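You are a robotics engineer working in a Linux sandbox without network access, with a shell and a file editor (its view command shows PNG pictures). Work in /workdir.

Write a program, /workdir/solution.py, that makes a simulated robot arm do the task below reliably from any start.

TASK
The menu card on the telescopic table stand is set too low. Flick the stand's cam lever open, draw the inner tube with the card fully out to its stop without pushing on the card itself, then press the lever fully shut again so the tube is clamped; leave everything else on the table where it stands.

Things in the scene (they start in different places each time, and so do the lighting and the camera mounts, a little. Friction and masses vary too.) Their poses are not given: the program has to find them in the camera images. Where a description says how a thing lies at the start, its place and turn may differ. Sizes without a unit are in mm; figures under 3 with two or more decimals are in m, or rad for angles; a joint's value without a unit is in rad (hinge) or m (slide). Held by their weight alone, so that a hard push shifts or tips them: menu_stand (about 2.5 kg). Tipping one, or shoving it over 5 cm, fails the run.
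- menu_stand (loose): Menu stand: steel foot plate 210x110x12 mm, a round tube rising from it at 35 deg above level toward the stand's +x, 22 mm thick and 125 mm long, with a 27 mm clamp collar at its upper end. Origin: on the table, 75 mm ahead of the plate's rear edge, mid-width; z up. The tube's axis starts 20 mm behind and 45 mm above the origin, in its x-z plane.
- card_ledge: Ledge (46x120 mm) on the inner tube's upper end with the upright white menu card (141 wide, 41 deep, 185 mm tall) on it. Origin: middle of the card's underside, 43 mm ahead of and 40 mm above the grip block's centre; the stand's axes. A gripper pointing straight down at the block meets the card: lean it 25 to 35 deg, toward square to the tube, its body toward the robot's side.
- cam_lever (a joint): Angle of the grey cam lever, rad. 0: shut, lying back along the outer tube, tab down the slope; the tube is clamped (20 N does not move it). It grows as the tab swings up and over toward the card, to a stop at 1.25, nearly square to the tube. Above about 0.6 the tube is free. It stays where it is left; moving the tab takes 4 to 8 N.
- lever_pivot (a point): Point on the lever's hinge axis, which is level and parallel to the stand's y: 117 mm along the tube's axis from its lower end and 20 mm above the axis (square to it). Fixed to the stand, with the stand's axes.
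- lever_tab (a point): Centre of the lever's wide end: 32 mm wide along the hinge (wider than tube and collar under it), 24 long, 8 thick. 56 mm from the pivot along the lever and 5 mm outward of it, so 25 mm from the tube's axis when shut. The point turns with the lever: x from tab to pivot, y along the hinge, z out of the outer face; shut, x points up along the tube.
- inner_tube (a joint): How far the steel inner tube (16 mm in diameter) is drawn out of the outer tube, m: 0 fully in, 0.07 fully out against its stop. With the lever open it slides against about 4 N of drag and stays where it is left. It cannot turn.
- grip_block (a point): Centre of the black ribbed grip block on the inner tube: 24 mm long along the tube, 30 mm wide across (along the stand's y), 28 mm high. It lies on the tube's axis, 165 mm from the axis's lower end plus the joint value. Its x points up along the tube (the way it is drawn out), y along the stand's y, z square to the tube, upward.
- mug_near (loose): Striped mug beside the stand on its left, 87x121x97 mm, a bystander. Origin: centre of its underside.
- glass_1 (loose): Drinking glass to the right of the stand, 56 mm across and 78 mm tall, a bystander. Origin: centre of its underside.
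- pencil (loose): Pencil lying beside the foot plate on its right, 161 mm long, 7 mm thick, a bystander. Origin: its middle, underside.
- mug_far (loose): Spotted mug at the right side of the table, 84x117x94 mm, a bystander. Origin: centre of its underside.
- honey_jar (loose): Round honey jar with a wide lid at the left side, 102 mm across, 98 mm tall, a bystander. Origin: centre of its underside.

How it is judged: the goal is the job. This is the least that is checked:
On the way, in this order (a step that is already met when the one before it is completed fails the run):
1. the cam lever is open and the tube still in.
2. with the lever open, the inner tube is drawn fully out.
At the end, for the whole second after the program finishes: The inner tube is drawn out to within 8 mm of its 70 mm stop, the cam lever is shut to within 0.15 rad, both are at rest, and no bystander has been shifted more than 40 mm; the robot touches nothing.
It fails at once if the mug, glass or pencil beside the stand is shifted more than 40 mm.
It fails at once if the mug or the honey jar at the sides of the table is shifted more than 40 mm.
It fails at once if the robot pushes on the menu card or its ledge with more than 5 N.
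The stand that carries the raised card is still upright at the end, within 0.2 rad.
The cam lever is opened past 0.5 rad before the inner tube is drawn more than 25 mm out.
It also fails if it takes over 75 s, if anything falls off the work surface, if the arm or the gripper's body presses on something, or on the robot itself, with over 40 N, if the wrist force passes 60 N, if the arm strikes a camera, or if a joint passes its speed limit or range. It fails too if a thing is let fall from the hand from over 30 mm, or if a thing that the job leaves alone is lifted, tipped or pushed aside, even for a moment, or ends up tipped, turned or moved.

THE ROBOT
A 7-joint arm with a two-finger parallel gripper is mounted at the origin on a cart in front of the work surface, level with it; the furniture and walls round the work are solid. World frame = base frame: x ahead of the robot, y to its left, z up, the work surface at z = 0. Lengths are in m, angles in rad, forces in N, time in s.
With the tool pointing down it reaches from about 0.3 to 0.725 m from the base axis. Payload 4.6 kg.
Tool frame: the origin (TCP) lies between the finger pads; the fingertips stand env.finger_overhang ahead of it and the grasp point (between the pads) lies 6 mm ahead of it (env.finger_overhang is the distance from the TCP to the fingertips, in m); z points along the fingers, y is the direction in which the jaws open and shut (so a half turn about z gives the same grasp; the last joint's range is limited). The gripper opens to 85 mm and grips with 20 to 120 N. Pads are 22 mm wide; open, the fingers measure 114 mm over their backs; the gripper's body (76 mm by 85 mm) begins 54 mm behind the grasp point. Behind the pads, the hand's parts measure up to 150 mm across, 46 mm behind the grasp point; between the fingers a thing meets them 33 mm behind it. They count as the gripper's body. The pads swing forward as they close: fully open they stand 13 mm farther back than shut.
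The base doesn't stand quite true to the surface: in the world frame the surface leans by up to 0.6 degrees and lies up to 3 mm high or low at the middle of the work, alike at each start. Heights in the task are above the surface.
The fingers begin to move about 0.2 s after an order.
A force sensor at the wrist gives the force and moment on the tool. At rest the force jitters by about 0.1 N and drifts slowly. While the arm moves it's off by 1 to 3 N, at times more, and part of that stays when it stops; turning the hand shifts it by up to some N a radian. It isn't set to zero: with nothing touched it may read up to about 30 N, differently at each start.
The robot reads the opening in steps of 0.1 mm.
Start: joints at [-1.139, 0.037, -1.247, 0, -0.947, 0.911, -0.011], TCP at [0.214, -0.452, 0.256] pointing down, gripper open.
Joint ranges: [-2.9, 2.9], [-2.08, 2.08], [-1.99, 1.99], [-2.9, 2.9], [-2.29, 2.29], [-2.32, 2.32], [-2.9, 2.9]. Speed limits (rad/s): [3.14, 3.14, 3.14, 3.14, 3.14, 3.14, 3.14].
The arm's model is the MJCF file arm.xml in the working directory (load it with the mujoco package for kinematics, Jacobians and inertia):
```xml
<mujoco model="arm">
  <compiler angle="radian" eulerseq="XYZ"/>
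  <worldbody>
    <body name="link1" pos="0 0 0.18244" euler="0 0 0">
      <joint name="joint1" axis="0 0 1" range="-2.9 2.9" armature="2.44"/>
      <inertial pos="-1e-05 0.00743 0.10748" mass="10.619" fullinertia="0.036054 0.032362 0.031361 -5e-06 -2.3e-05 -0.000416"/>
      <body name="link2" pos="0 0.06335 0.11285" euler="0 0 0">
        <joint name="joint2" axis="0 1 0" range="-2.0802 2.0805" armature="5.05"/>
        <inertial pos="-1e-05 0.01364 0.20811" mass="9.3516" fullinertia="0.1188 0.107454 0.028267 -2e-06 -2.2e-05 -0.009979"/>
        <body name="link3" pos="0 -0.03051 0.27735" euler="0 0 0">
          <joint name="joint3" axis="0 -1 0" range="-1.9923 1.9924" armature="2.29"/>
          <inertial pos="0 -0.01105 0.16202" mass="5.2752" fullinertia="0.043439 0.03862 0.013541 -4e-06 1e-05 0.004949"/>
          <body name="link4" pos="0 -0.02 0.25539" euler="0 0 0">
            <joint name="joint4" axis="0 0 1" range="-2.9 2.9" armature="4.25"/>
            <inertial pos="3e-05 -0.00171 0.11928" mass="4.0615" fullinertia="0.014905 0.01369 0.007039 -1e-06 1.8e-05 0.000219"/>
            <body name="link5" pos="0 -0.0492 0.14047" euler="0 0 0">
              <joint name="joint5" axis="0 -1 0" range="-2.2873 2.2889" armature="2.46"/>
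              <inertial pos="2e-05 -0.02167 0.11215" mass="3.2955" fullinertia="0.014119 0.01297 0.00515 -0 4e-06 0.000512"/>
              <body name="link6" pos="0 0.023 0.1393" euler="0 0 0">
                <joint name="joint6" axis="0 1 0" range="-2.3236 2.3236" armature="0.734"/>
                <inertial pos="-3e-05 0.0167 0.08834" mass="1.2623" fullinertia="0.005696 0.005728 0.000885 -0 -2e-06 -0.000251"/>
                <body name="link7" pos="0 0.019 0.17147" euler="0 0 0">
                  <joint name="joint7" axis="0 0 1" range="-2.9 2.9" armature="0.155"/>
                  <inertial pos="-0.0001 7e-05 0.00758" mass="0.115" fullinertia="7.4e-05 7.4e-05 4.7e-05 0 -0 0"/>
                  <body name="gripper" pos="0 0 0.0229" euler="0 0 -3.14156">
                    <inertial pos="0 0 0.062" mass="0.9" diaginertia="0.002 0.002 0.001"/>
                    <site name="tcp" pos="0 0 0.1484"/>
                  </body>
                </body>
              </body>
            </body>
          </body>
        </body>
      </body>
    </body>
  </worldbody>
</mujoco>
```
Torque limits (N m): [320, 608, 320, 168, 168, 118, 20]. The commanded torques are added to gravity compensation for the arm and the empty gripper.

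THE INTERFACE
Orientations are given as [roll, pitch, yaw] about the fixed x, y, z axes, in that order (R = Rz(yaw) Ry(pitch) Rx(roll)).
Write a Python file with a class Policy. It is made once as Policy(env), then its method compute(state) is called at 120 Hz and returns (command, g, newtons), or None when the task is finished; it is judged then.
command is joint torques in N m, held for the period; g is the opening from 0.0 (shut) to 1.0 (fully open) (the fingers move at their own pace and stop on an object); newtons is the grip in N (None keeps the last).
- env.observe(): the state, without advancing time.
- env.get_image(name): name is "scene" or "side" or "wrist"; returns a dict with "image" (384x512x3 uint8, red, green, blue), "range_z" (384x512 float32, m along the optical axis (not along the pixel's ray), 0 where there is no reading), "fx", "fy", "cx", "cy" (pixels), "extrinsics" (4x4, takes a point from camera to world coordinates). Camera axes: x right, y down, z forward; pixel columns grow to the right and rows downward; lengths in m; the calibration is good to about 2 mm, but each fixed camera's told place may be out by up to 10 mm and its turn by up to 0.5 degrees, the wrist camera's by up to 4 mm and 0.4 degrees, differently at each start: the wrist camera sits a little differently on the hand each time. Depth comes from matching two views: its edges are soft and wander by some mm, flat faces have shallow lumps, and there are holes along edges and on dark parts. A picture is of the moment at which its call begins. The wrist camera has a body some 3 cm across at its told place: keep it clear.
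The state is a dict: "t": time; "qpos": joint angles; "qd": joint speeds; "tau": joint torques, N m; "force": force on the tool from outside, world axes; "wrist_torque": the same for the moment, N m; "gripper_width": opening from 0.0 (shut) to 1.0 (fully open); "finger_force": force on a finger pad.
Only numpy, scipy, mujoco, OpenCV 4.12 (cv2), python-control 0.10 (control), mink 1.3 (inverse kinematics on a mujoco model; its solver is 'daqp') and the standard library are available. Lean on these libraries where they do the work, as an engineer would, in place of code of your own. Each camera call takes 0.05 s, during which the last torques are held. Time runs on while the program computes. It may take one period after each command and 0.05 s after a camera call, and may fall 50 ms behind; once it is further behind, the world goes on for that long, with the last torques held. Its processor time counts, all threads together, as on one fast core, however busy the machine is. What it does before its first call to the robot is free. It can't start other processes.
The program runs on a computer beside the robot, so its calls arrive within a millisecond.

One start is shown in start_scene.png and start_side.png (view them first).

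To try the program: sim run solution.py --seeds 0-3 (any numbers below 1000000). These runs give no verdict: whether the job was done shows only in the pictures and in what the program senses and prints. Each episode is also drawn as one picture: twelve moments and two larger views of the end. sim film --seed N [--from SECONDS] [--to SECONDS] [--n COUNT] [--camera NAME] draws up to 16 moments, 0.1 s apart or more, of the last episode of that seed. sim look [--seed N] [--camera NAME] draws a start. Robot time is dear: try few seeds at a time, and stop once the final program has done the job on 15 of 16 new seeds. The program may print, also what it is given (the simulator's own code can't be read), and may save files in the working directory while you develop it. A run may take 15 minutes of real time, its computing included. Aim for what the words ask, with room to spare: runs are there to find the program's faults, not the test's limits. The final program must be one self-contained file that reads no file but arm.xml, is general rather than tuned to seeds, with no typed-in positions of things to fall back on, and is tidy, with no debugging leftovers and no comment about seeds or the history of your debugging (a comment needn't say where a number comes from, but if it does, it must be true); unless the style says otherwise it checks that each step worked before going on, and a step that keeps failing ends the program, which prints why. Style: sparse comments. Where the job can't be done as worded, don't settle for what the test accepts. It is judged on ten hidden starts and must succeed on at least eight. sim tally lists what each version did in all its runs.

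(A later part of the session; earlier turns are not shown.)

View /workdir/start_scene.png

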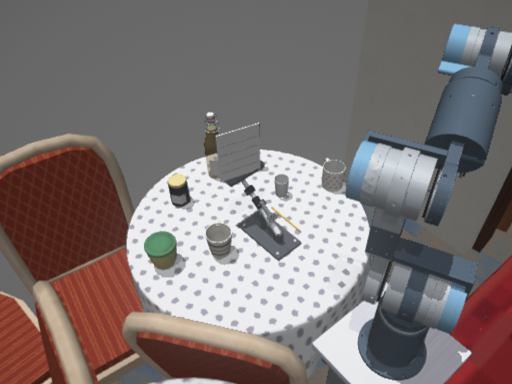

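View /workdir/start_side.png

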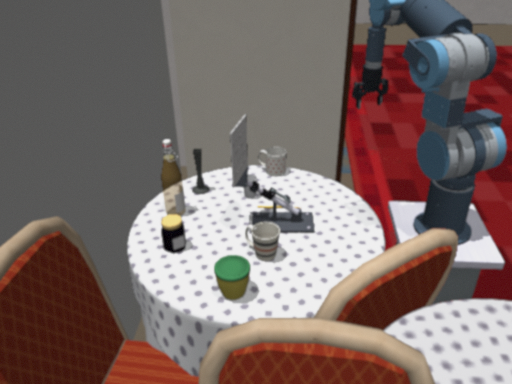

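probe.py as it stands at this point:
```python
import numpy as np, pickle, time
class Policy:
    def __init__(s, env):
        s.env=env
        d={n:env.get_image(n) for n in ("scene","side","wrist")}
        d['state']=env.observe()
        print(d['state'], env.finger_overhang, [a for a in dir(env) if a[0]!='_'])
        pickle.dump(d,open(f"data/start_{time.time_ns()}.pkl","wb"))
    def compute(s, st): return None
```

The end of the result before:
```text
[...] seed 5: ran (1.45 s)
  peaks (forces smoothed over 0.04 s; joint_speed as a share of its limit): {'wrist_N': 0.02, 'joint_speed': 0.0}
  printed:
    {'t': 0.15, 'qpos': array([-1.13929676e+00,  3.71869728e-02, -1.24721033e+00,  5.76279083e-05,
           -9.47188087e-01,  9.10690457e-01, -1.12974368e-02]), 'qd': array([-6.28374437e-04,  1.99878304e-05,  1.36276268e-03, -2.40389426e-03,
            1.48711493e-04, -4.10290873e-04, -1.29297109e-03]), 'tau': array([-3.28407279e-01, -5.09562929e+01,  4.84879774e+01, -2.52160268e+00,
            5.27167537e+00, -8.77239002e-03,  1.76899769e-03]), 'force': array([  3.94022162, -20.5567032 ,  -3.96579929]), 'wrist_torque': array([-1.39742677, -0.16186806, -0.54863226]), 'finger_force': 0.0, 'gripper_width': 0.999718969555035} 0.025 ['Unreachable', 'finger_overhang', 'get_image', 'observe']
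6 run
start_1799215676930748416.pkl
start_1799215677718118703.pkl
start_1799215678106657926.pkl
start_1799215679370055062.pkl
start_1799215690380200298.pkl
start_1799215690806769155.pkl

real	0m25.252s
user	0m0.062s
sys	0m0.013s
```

```bash
cd /workdir; python -c "import matplotlib; print(matplotlib.__version__)"; cat > v1.py <<'E'
import numpy as np, pickle, glob, cv2, mujoco
np.set_printoptions(precision=4,suppress=True)
m=mujoco.MjModel.from_xml_path('arm.xml'); d=mujoco.MjData(m)
def cloud(im):
    z=im['range_z']; v,u=np.indices(z.shape)
    P=np.stack([(u-im['cx'])/im['fx']*z,(v-im['cy'])/im['fy']*z,z],-1)
    E=np.array(im['extrinsics']); return (P@E[:3,:3].T+E[:3,3])[z>0], im['image'][z>0]
rows=[]
for f in sorted(glob.glob('data/start*')):
    D=pickle.load(open(f,'rb'))
    d.qpos[:]=D['state']['qpos']; mujoco.mj_forward(m,d)
    T=np.eye(4);T[:3,:3]=d.site_xmat[0].reshape(3,3);T[:3,3]=d.site_xpos[0]
    if len(rows)<2:
        print(T);print(np.linalg.inv(T)@D['wrist']['extrinsics'])
        for n in('scene','side','wrist'): print(n,D[n]['fx'],D[n]['cx'],D[n]['cy'],np.array(D[n]['extrinsics'])[:3,3])
    r=[]
    for n in('scene','side'):
        P,C=cloud(D[n]); k=(P[:,2]>-.02)&(P[:,2]<.45);P=P[k];o=np.argsort(P[:,2]);P=P[o]
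        I=np.zeros((450,450,3),np.uint8)
        col=cv2.applyColorMap(np.clip(P[:,2]/.4*255+10,0,255).astype(np.uint8)[:,None],cv2.COLORMAP_TURBO)[:,0]
        for p,c in zip(P,col): cv2.circle(I,(int((.45-p[1])*500),int((1.05-p[0])*500)),1,c.tolist(),-1)
        r.append(I)
    rows.append(np.hstack(r))
cv2.imwrite('t.png',np.vstack([np.hstack(rows[i:i+2]) for i in (0,2,4)]))
E
python v1.py
```

View /workdir/t.png

```text
3.11.2
[[ 0.4285 -0.9036 -0.0002  0.2142]
 [-0.9036 -0.4285  0.0006 -0.4516]
 [-0.0007 -0.0001 -1.      0.256 ]
 [ 0.      0.      0.      1.    ]]
[[-0.0003 -0.9454 -0.3259  0.0847]
 [ 1.     -0.0005  0.0006 -0.0112]
 [-0.0007 -0.3259  0.9454 -0.1178]
 [ 0.      0.      0.      1.    ]]
scene 443.848371891612 261.30435039874465 190.1274227957097 [-0.2536  0.6197  1.1361]
side 472.32448304667173 261.2527657112257 189.09119325150067 [0.4823 1.2974 0.9587]
wrist 313.92335693758025 258.1112016081567 194.17414537441056 [ 0.2606 -0.5234  0.3738]
[[ 0.4285 -0.9036 -0.0002  0.2142]
 [-0.9036 -0.4285  0.0006 -0.4516]
 [-0.0007 -0.0001 -1.      0.256 ]
 [ 0.      0.      0.      1.    ]]
[[-0.0003 -0.9454 -0.3259  0.0847]
 [ 1.     -0.0005  0.0006 -0.0112]
 [-0.0007 -0.3259  0.9454 -0.1178]
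 [ 0.      0.      0.      1.    ]]
scene 443.848371891612 261.30435039874465 190.1274227957097 [-0.2644  0.6071  1.1315]
side 472.32448304667173 261.2527657112257 189.09119325150067 [0.5066 1.2981 0.9615]
wrist 313.92335693758025 258.1112016081567 194.17414537441056 [ 0.2606 -0.5234  0.3738]
```

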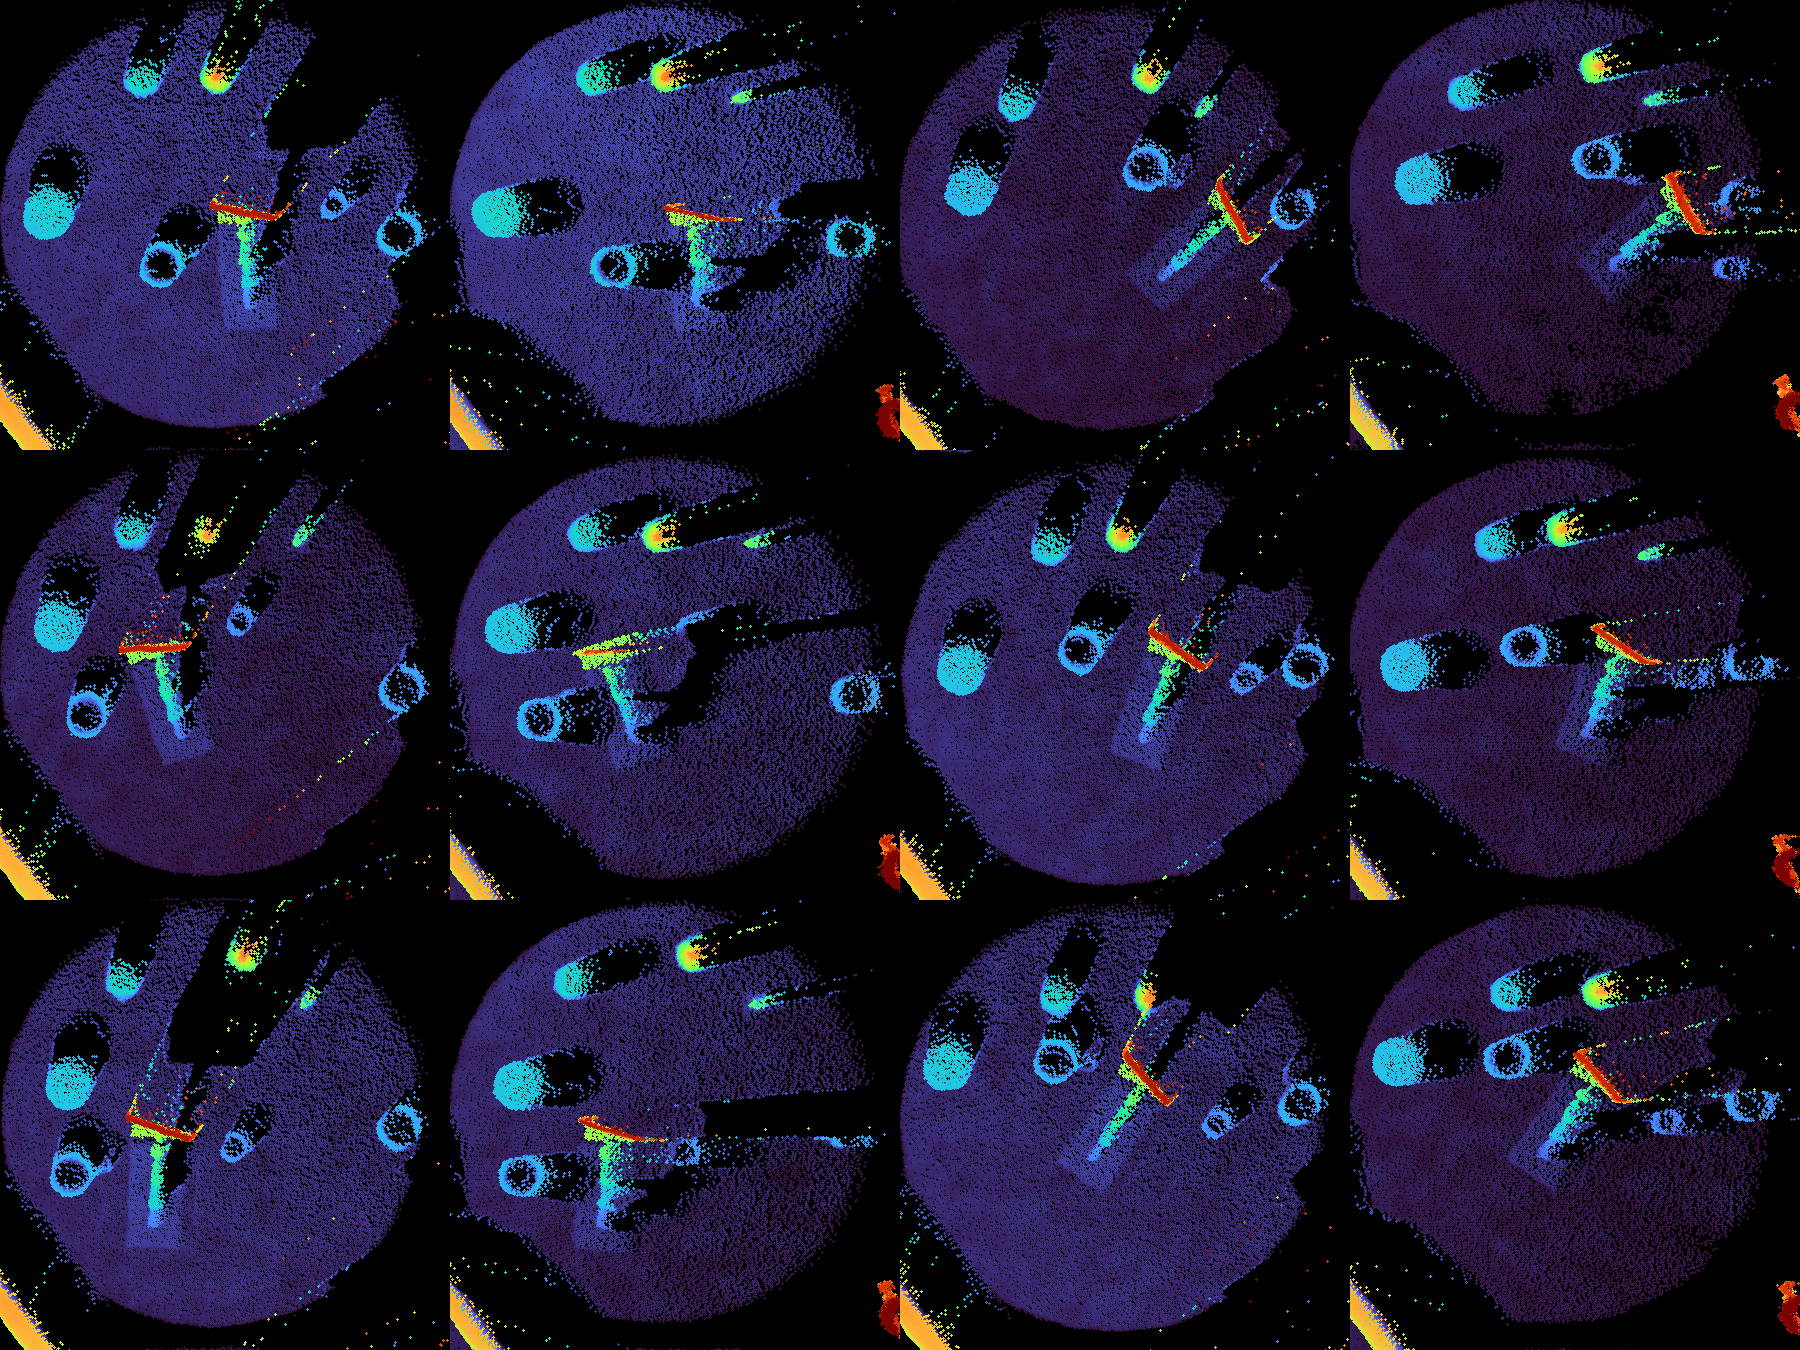

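```bash
cd /workdir; cat > ik1.py <<'E'
import numpy as np, mujoco, mink, time
from scipy.spatial.transform import Rotation as Rot
np.set_printoptions(precision=2,suppress=True,linewidth=170)
m=mujoco.MjModel.from_xml_path('arm.xml')
cfg=mink.Configuration(m); ft=mink.FrameTask('tcp','site',1.,.3,lm_damping=1e-2); pt=mink.PostureTask(m,3e-3,gain=.1)
lim=[mink.ConfigurationLimit(m,min_distance_from_limits=.12)]
def ik(p,R,q,qn,n=150):
    cfg.update(q); pt.set_target(qn); ft.set_target(mink.SE3.from_rotation_and_translation(mink.SO3.from_matrix(R),p))
    for i in range(n):
        v=mink.solve_ik(cfg,[ft,pt],1,'daqp',limits=lim); v*=min(1,.2/(abs(v).max()+1e-9)); cfg.integrate_inplace(v,1)
    return cfg.q.copy(), np.linalg.norm(ft.compute_error(cfg))
for flip in (0,1):
  for x,y,yaw in[(.43,0,0),(.5,0,0),(.43,.14,-.2),(.5,-.1,-.9),(.45,.1,.4)]:
    Rs=Rot.from_euler('z',yaw).as_matrix(); az=np.arctan2(y,x); sg=1 if yaw>az else -1
    qn=np.array([az,0,-1.6,0,-1.6,-.7,2.5*sg*flip]); q=qn
    print(flip,x,y,yaw)
    for loc,lean in[((-.02,0,.24),15),((.016,0,.1),30),((.016,0,.1),40),((.006,0,.147),0),((.115,0,.14),30),((.172,0,.18),30)]:
        R=Rs@Rot.from_euler('y',np.pi-np.radians(lean)).as_matrix()@Rot.from_euler('z',np.pi*(1-flip)).as_matrix()
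        q,e=ik(np.array([x,y,0])+Rs@loc,R,q,qn); print('   ',lean,q,round(e,4))
E
python ik1.py
```

```text
0 0.43 0 0
    15 [-0.02 -0.15 -1.36  0.01 -1.99 -0.31 -0.02] 0.0
    30 [-0.03 -0.17 -1.87  0.02 -1.97 -1.06 -0.04] 0.0
    40 [-0.03 -0.06 -1.87  0.02 -2.17 -1.46 -0.04] 0.0754
    0 [-0.01  0.22 -1.19 -0.   -1.84 -0.11 -0.01] 0.0
    30 [-0.02 -0.03 -1.59  0.01 -1.68 -0.63 -0.02] 0.0
    30 [-0.02  0.11 -1.35  0.01 -1.63 -0.47 -0.02] 0.0
0 0.5 0 0
    15 [-0.02  0.03 -1.18  0.   -1.85 -0.19 -0.01] 0.0
    30 [-0.02 -0.08 -1.74  0.01 -1.68 -0.73 -0.03] 0.0
    40 [-0.04 -0.08 -1.87  0.04 -1.86 -1.22 -0.06] 0.0
    0 [-0.01  0.39 -0.99 -0.   -1.67  0.09 -0.01] 0.0
    30 [-0.02  0.17 -1.38  0.01 -1.58 -0.51 -0.02] 0.0
    30 [-0.01  0.29 -1.14  0.01 -1.5  -0.32 -0.01] 0.0
0 0.43 0.14 -0.2
    15 [ 0.51 -0.02 -1.25 -0.17 -1.94 -0.23  0.67] 0.0
    30 [ 0.72 -0.09 -1.82 -0.46 -1.76 -0.63  1.06] 0.0
    40 [ 0.91  0.13 -1.87 -0.77 -2.17 -1.21  1.51] 0.0174
    0 [ 0.3   0.27 -1.13  0.   -1.79 -0.05  0.5 ] 0.0
    30 [ 0.49  0.09 -1.5  -0.35 -1.69 -0.53  0.77] 0.0
    30 [ 0.39  0.19 -1.28 -0.3  -1.63 -0.39  0.63] 0.0
0 0.5 -0.1 -0.9
    15 [ 0.02  0.17 -1.05 -0.21 -1.8  -0.05  0.86] 0.0
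    30 [ 0.2   0.16 -1.56 -0.5  -1.71 -0.5   1.23] 0.0
    40 [ 0.39  0.12 -1.75 -0.74 -1.68 -0.52  1.56] 0.0001
    0 [-0.22  0.41 -0.97  0.   -1.65  0.12  0.68] 0.0
    30 [-0.01  0.29 -1.29 -0.42 -1.63 -0.38  0.96] 0.0
    30 [-0.11  0.36 -1.09 -0.37 -1.55 -0.23  0.81] 0.0
0 0.45 0.1 0.4
    15 [ 0.12 -0.06 -1.27  0.07 -1.93 -0.26 -0.26] 0.0
    30 [ 0.01 -0.18 -1.85  0.23 -1.74 -0.74 -0.47] 0.0
    40 [-0.12  0.01 -1.87  0.48 -2.17 -1.45 -0.79] 0.0379
    0 [ 0.21  0.29 -1.1  -0.   -1.77 -0.02 -0.19] 0.0
    30 [ 0.13  0.07 -1.5   0.15 -1.65 -0.57 -0.31] 0.0
    30 [ 0.17  0.19 -1.26  0.12 -1.58 -0.4  -0.25] 0.0
1 0.43 0 0
    15 [ 0.31 -0.44 -1.65 -0.21 -1.51  0.17 -2.78] 0.1631
    30 [ 0.21 -0.05 -1.87 -0.24 -2.17 -1.35 -2.78] 0.076
    40 [ 0.19 -0.04 -1.87 -0.25 -2.17 -1.45 -2.78] 0.0947
    0 [ 0.23 -0.04 -1.51 -0.15 -1.39  0.27 -2.78] 0.2151
    30 [ 0.21  0.03 -1.59 -0.25 -1.82 -0.81 -2.78] 0.1169
    30 [ 0.21 -0.06 -1.59 -0.26 -1.32 -0.22 -2.78] 0.1433
1 0.5 0 0
    15 [ 0.27 -0.17 -1.44 -0.22 -1.52  0.09 -2.78] 0.1891
    30 [ 0.19  0.19 -1.62 -0.25 -2.17 -1.35 -2.78] 0.0951
    40 [ 0.15  0.11 -1.82 -0.28 -2.17 -1.64 -2.78] 0.0426
    0 [ 0.19  0.02 -1.51 -0.16 -0.91  0.68 -2.78] 0.2363
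    30 [ 0.19 -0.03 -1.65 -0.26 -1.2  -0.21 -2.78] 0.1354
    30 [ 0.18  0.05 -1.52 -0.26 -0.99  0.06 -2.78] 0.1597
1 0.43 0.14 -0.2
    15 [ 0.51 -0.03 -1.25 -0.17 -1.94 -0.22 -2.47] 0.0
    30 [ 0.72 -0.09 -1.81 -0.46 -1.77 -0.65 -2.09] 0.0
    40 [ 0.91  0.13 -1.87 -0.77 -2.17 -1.21 -1.63] 0.0174
    0 [ 0.3   0.27 -1.13 -0.   -1.79 -0.05 -2.65] 0.0
    30 [ 0.49  0.09 -1.5  -0.35 -1.69 -0.53 -2.38] 0.0
    30 [ 0.39  0.19 -1.28 -0.3  -1.62 -0.38 -2.51] 0.0
1 0.5 -0.1 -0.9
    15 [ 0.02  0.16 -1.06 -0.21 -1.8  -0.04 -2.28] 0.0
    30 [ 0.2   0.16 -1.56 -0.5  -1.71 -0.5  -1.91] 0.0
    40 [ 0.39  0.13 -1.75 -0.74 -1.7  -0.54 -1.58] 0.0
    0 [-0.22  0.41 -0.97  0.   -1.65  0.12 -2.46] 0.0
    30 [-0.01  0.28 -1.29 -0.42 -1.62 -0.37 -2.18] 0.0
    30 [-0.11  0.35 -1.1  -0.38 -1.54 -0.22 -2.33] 0.0
1 0.45 0.1 0.4
    15 [ 0.04 -0.24 -1.46  0.13 -1.59  0.09  2.78] 0.0458
    30 [ 0.01 -0.18 -1.85  0.23 -1.75 -0.76  2.67] 0.0
    40 [-0.12  0.01 -1.87  0.48 -2.17 -1.45  2.35] 0.0379
    0 [ 0.11 -0.04 -1.54  0.07 -1.03  0.61  2.78] 0.1035
    30 [ 0.1   0.   -1.57  0.19 -1.52 -0.45  2.78] 0.0172
    30 [ 0.11  0.   -1.5   0.2  -1.19 -0.05  2.78] 0.045
```

```bash
cd /workdir; cat > base.py <<'E'
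import mink
import mujoco
import numpy as np
from scipy.optimize import least_squares
from scipy.spatial import cKDTree
from scipy.spatial.transform import Rotation

DT = 1 / 120
SLOPE = np.radians(35)
ALONG = np.array([np.cos(SLOPE), 0, np.sin(SLOPE)])
ACROSS = np.array([0.0, 1, 0])
SQUARE = np.cross(ALONG, ACROSS)
TUBE_AXES = np.column_stack([ALONG, ACROSS, SQUARE])
TUBE_START = np.array([-0.020, 0, 0.045])
PIVOT = TUBE_START + 0.117 * ALONG + 0.020 * SQUARE
BLOCK = TUBE_START + 0.165 * ALONG
LEDGE = BLOCK + [0.043, 0, 0.040]
TAB = np.array([-0.056, 0, 0.005])
CARD_HEIGHT = 0.185

def rot(axis, angle):
    return Rotation.from_euler(axis, angle).as_matrix()

def lever_axes(angle):
    return rot("y", angle - SLOPE)

def cloud(shot, step=1):
    z = shot["range_z"][::step, ::step]
    v, u = np.nonzero(z)
    z = z[v, u]
    pts = np.column_stack([(u * step - shot["cx"]) / shot["fx"] * z, (v * step - shot["cy"]) / shot["fy"] * z, z])
    pose = np.asarray(shot["extrinsics"])
    return pts @ pose[:3, :3].T + pose[:3, 3]

def thin(pts, cell):
    keys = np.floor(pts / cell).astype(np.int64) @ [1 << 40, 1 << 20, 1]
    return pts[np.unique(keys, return_index=True)[1]]

def box_distance(p, half):
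    d = np.abs(p) - half
    return np.linalg.norm(np.maximum(d, 0), axis=1) + np.minimum(d.max(axis=1), 0)

def tube_distance(p, start, end, radius):
    t = (p - TUBE_START) @ TUBE_AXES
    return box_distance(np.column_stack([t[:, 0] - (start + end) / 2, np.hypot(t[:, 1], t[:, 2])]), [(end - start) / 2, radius])

def tab_distance(p, angle):
    return box_distance((p - PIVOT) @ lever_axes(angle) - TAB, [0.012, 0.016, 0.004])

def block_distance(p, drawn):
    return box_distance((p - BLOCK - drawn * ALONG) @ TUBE_AXES, [0.012, 0.015, 0.014])

def stand_distance(p, angle, drawn):
    return np.min([
        box_distance(p - [0.030, 0, 0.006], [0.105, 0.055, 0.006]),
        tube_distance(p, 0, 0.125, 0.011),
        tube_distance(p, 0.109, 0.125, 0.0135),
        tube_distance(p, 0.125, 0.2 + drawn, 0.008),
        tab_distance(p, angle), block_distance(p, drawn)], axis=0)

class Stand:
    def __init__(self, pose):
        self.pose = np.array(pose)
        self.origin, self.axes = self.pose[:3], rot("z", pose[3])
    def local(self, p):
        return (p - self.origin) @ self.axes
    def world(self, p):
        return np.asarray(p) @ self.axes.T + self.origin

def find_stand(shots):
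    clouds = []
    for shot in shots:
        pts = cloud(shot)
        reach = np.hypot(pts[:, 0], pts[:, 1])
        pts = pts[(pts[:, 0] > 0.2) & (reach < 0.95) & (pts[:, 2] > -0.03) & (pts[:, 2] < 0.4)]
        pts[:, 2] -= np.median(pts[pts[:, 2] < 0.03, 2])
        clouds.append(pts[pts[:, 2] > 0.03])
    pts = thin(np.vstack(clouds), 0.004)
    tree = cKDTree(pts)
    ridge = [TUBE_START + s * ALONG + 0.014 * SQUARE for s in np.linspace(0.01, 0.18, 16)]
    card = [LEDGE + [0, y, z] for y in (-0.045, 0, 0.045) for z in (0.01, 0.06, 0.11, 0.16)]
    template = np.array(ridge + card)
    spots = pts[np.abs(pts[:, 2] - LEDGE[2] - 0.8 * CARD_HEIGHT) < 0.02] * [1, 1, 0]
    spots = thin(spots, 0.015)
    best = (np.inf, None)
    for yaw in np.radians(np.arange(-120, 120, 5)):
        origins = spots - rot("z", yaw) @ [LEDGE[0], 0, 0]
        gaps = tree.query(origins[:, None] + template @ rot("z", yaw).T, distance_upper_bound=0.025)[0]
        cost = np.minimum(gaps, 0.025).mean(axis=1)
        if cost.min() < best[0]:
            best = (cost.min(), [*origins[cost.argmin()], yaw])
    stand = Stand(best[1])
    pts = pts[stand_distance(stand.local(pts), 0, 0) < 0.02]
    fit = least_squares(lambda x: stand_distance(Stand([x[0], x[1], 0, x[2]]).local(pts), 0, 0), stand.pose[[0, 1, 3]], loss="cauchy", f_scale=0.004, max_nfev=15)
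    return Stand([fit.x[0], fit.x[1], 0, fit.x[2]]), best

class Arm:
    def __init__(self, state):
        self.model = mujoco.MjModel.from_xml_path("arm.xml")
        self.data = mujoco.MjData(self.model)
        self.config = mink.Configuration(self.model)
        self.tool_task = mink.FrameTask("tcp", "site", 1.0, 0.3, lm_damping=1e-2)
        self.posture_task = mink.PostureTask(self.model, 3e-3, gain=0.02)
        self.limits = [mink.ConfigurationLimit(self.model, gain=0.1, min_distance_from_limits=0.05)]
        self.goal = np.array(state["qpos"])
        self.last_goal = self.goal.copy()
        self.speed = np.zeros(7)
        self.accel = np.zeros(7)
        self.integral = np.zeros(7)
        self.inertia = np.zeros((7, 7))
        self.sense(state)

    def sense(self, state):
        self.data.qpos[:], self.data.qvel[:] = state["qpos"], state["qd"]
        self.model.opt.gravity[:] = 0
        mujoco.mj_forward(self.model, self.data)
        self.tcp = self.data.site_xpos[0].copy()
        self.axes = self.data.site_xmat[0].reshape(3, 3).copy()

    def solve(self, pos, axes, q, steps=1):
        self.config.update(q)
        self.tool_task.set_target(mink.SE3.from_rotation_and_translation(mink.SO3.from_matrix(axes), pos))
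        self.posture_task.set_target(np.array([np.arctan2(pos[1], pos[0]), 0, -1.2, 0, -1.6, -0.7, 0]))
        for _ in range(steps):
            v = mink.solve_ik(self.config, [self.tool_task, self.posture_task], 1.0, "daqp", limits=self.limits)
            self.config.integrate_inplace(v / max(1.0, np.abs(v).max() / (2.0 * DT)), 1.0)
        return self.config.q.copy()

    def torque(self):
        speed = (self.goal - self.last_goal) / DT
        self.accel += 0.5 * (np.clip((speed - self.speed) / DT, -10, 10) - self.accel)
        error = self.last_goal - self.data.qpos
        self.speed, self.last_goal = speed, self.goal.copy()
        self.integral = np.clip(self.integral + error * DT, -0.002, 0.002)
        w = 35.0
        accel = self.accel + w * w * (error + 5 * self.integral) + 1.6 * w * (speed - self.data.qvel)
        tau = np.zeros(7)
        mujoco.mj_mulM(self.model, self.data, tau, accel)
        return tau + self.data.qfrc_bias

def ease(seconds):
    t = np.linspace(0, 1, max(2, round(seconds / DT)) + 1)[1:]
    return t ** 3 * (10 - 15 * t + 6 * t * t)

def hand_axes(lean):
    return rot("y", -lean) @ np.diag([1.0, -1, -1])
E
cat > t1.py <<'E'
from base import *
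import pickle,glob,time
np.set_printoptions(precision=4,suppress=True)
for f in sorted(glob.glob('data/start*')):
    D=pickle.load(open(f,'rb'));t=time.process_time()
    s,b=find_stand([D['scene'],D['side']]);print(s.pose,b[0],np.array(b[1]),time.process_time()-t)
z=D['wrist']['range_z'];print(z[z>0].min(), z[270:320:8,150:190:5])
E
python t1.py
cat base.py > probe.py; cat >> probe.py <<'E'
import pickle,time
class Policy:
    def __init__(s, env):
        s.env=env; s.arm=Arm(env.observe()); s.g=1.; s.log=[]; s.shots=[]
        s.stand,_=find_stand([env.get_image(n) for n in("scene","side")]); s.job=s.run()
    def compute(s,st):
        s.st=st; s.arm.sense(st)
        try: next(s.job)
        except StopIteration:
            pickle.dump((s.stand.pose,s.shots,s.log),open(f"data/p2_{s.stand.pose[3]:.2f}.pkl","wb")); return None
        g=s.arm.last_goal.copy(); tau=s.arm.torque(); s.log.append(dict(st,goal=g,cmd=tau,tcp=s.arm.tcp,axes=s.arm.axes,g=s.g))
        return tau,s.g,20
    def wait(s,t):
        for _ in ease(t): yield
    def move(s,p,R,T):
        p0,R0=s.p,s.R; r=Rotation.from_matrix(R@R0.T).as_rotvec()
        for k in ease(T):
            s.p=p0+k*(p-p0); s.R=Rotation.from_rotvec(k*r).as_matrix()@R0
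            s.arm.goal=s.arm.solve(s.p,s.R,s.arm.goal); yield
    def snap(s):
        yield from s.wait(.5)
        s.shots.append(dict(s.env.get_image("wrist"),tcp=s.arm.tcp,axes=s.arm.axes,w=s.st['gripper_width'])); yield
    def run(s):
        S=s.stand; s.p,s.R=s.arm.tcp,s.arm.axes
        yield from s.move(np.array([*s.p[:2],.43]),s.R,1.5)
        yield from s.move(S.world([0,0,.43]),S.axes@hand_axes(.3),3)
        for loc,lean,g in (([.03,0,.25],.4,1),([0,0,.17],.5,1),([0,0,.17],.5,.4),([0,0,.17],.05,0)):
            s.g=g
            yield from s.move(S.world(loc),S.axes@hand_axes(lean),1.8)
            yield from s.snap()
E
sim run probe.py --seeds 1-2
```

```text
[ 0.4659 -0.05    0.      0.0557] 0.004910698333241246 [ 0.462  -0.0295  0.     -0.1745] 0.7885361180000001
[ 0.5253 -0.0923  0.     -0.8396] 0.004075623381937778 [ 0.5366 -0.0829  0.     -1.0472] 0.7411323599999999
[0.5011 0.0894 0.     0.3153] 0.004816023508933674 [0.4936 0.0959 0.     0.1745] 0.7268235839999999
[ 0.5031 -0.0402  0.     -0.3664] 0.004044517060917582 [ 0.5099 -0.037   0.     -0.5236] 0.7415901639999998
[ 0.4268  0.138   0.     -0.0657] 0.0034781910118500924 [ 0.4307  0.1487  0.     -0.1745] 0.7460792710000002
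[ 0.5583  0.0466  0.     -0.5877] 0.003732181099528513 [ 0.5606  0.0489  0.     -0.6109] 0.7324059850000006
0.07077774 [[0.4382 0.4231 0.1387 0.1382 0.1309 0.1317 0.1294 0.1347]
 [0.4315 0.1327 0.1315 0.1252 0.1262 0.1263 0.1266 0.1355]
 [0.1261 0.1278 0.1205 0.1193 0.1205 0.1207 0.1264 0.1334]
 [0.     0.117  0.115  0.1155 0.1159 0.1171 0.125  0.1345]
 [0.1099 0.1098 0.1139 0.1134 0.1137 0.     0.1254 0.1339]
 [0.1052 0.1066 0.1061 0.1081 0.114  0.1175 0.1254 0.1353]
 [0.1026 0.1023 0.1018 0.1026 0.1026 0.1189 0.1257 0.    ]]
seed 1: ran (15.33 s)
  peaks (forces smoothed over 0.04 s; joint_speed as a share of its limit): {'wrist_N': 5.47, 'joint_speed': 0.8}
seed 2: ran (15.46 s, 0.12 s of it while the program computed)
  peaks (forces smoothed over 0.04 s; joint_speed as a share of its limit): {'wrist_N': 5.44, 'joint_speed': 0.8}
seed 1 drawn, picture: /workdir/pics/film_8_1.png
seed 2 drawn, picture: /workdir/pics/film_8_2.png
2 run
```

```bash
cd /workdir; cat > v2.py <<'E'
from base import *
import pickle,glob,cv2, matplotlib.pyplot as plt
rows=[]
fig,ax=plt.subplots(4,2,figsize=(18,12))
for i,f in enumerate(sorted(glob.glob('data/p2*'))):
    pose,shots,log=pickle.load(open(f,'rb'))
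    rows.append(np.hstack([s['image'][...,::-1] for s in shots]))
    rows.append(np.hstack([cv2.applyColorMap(np.clip(s['range_z']*600,0,255).astype('u1'),cv2.COLORMAP_TURBO) for s in shots]))
    L={k:np.array([l[k] for l in log]) for k in log[0]}
    ax[0,i].plot(L['t'],L['goal']-L['qpos']);ax[1,i].plot(L['t'],L['qd']);ax[2,i].plot(L['t'],L['cmd']);ax[3,i].plot(L['t'],L['force']-L['force'][0])
cv2.imwrite('t.png',np.vstack(rows));plt.tight_layout();plt.savefig('t2.png')
E
python v2.py
```

View /workdir/t.png

View /workdir/t2.png

View /workdir/pics/film_8_1.png

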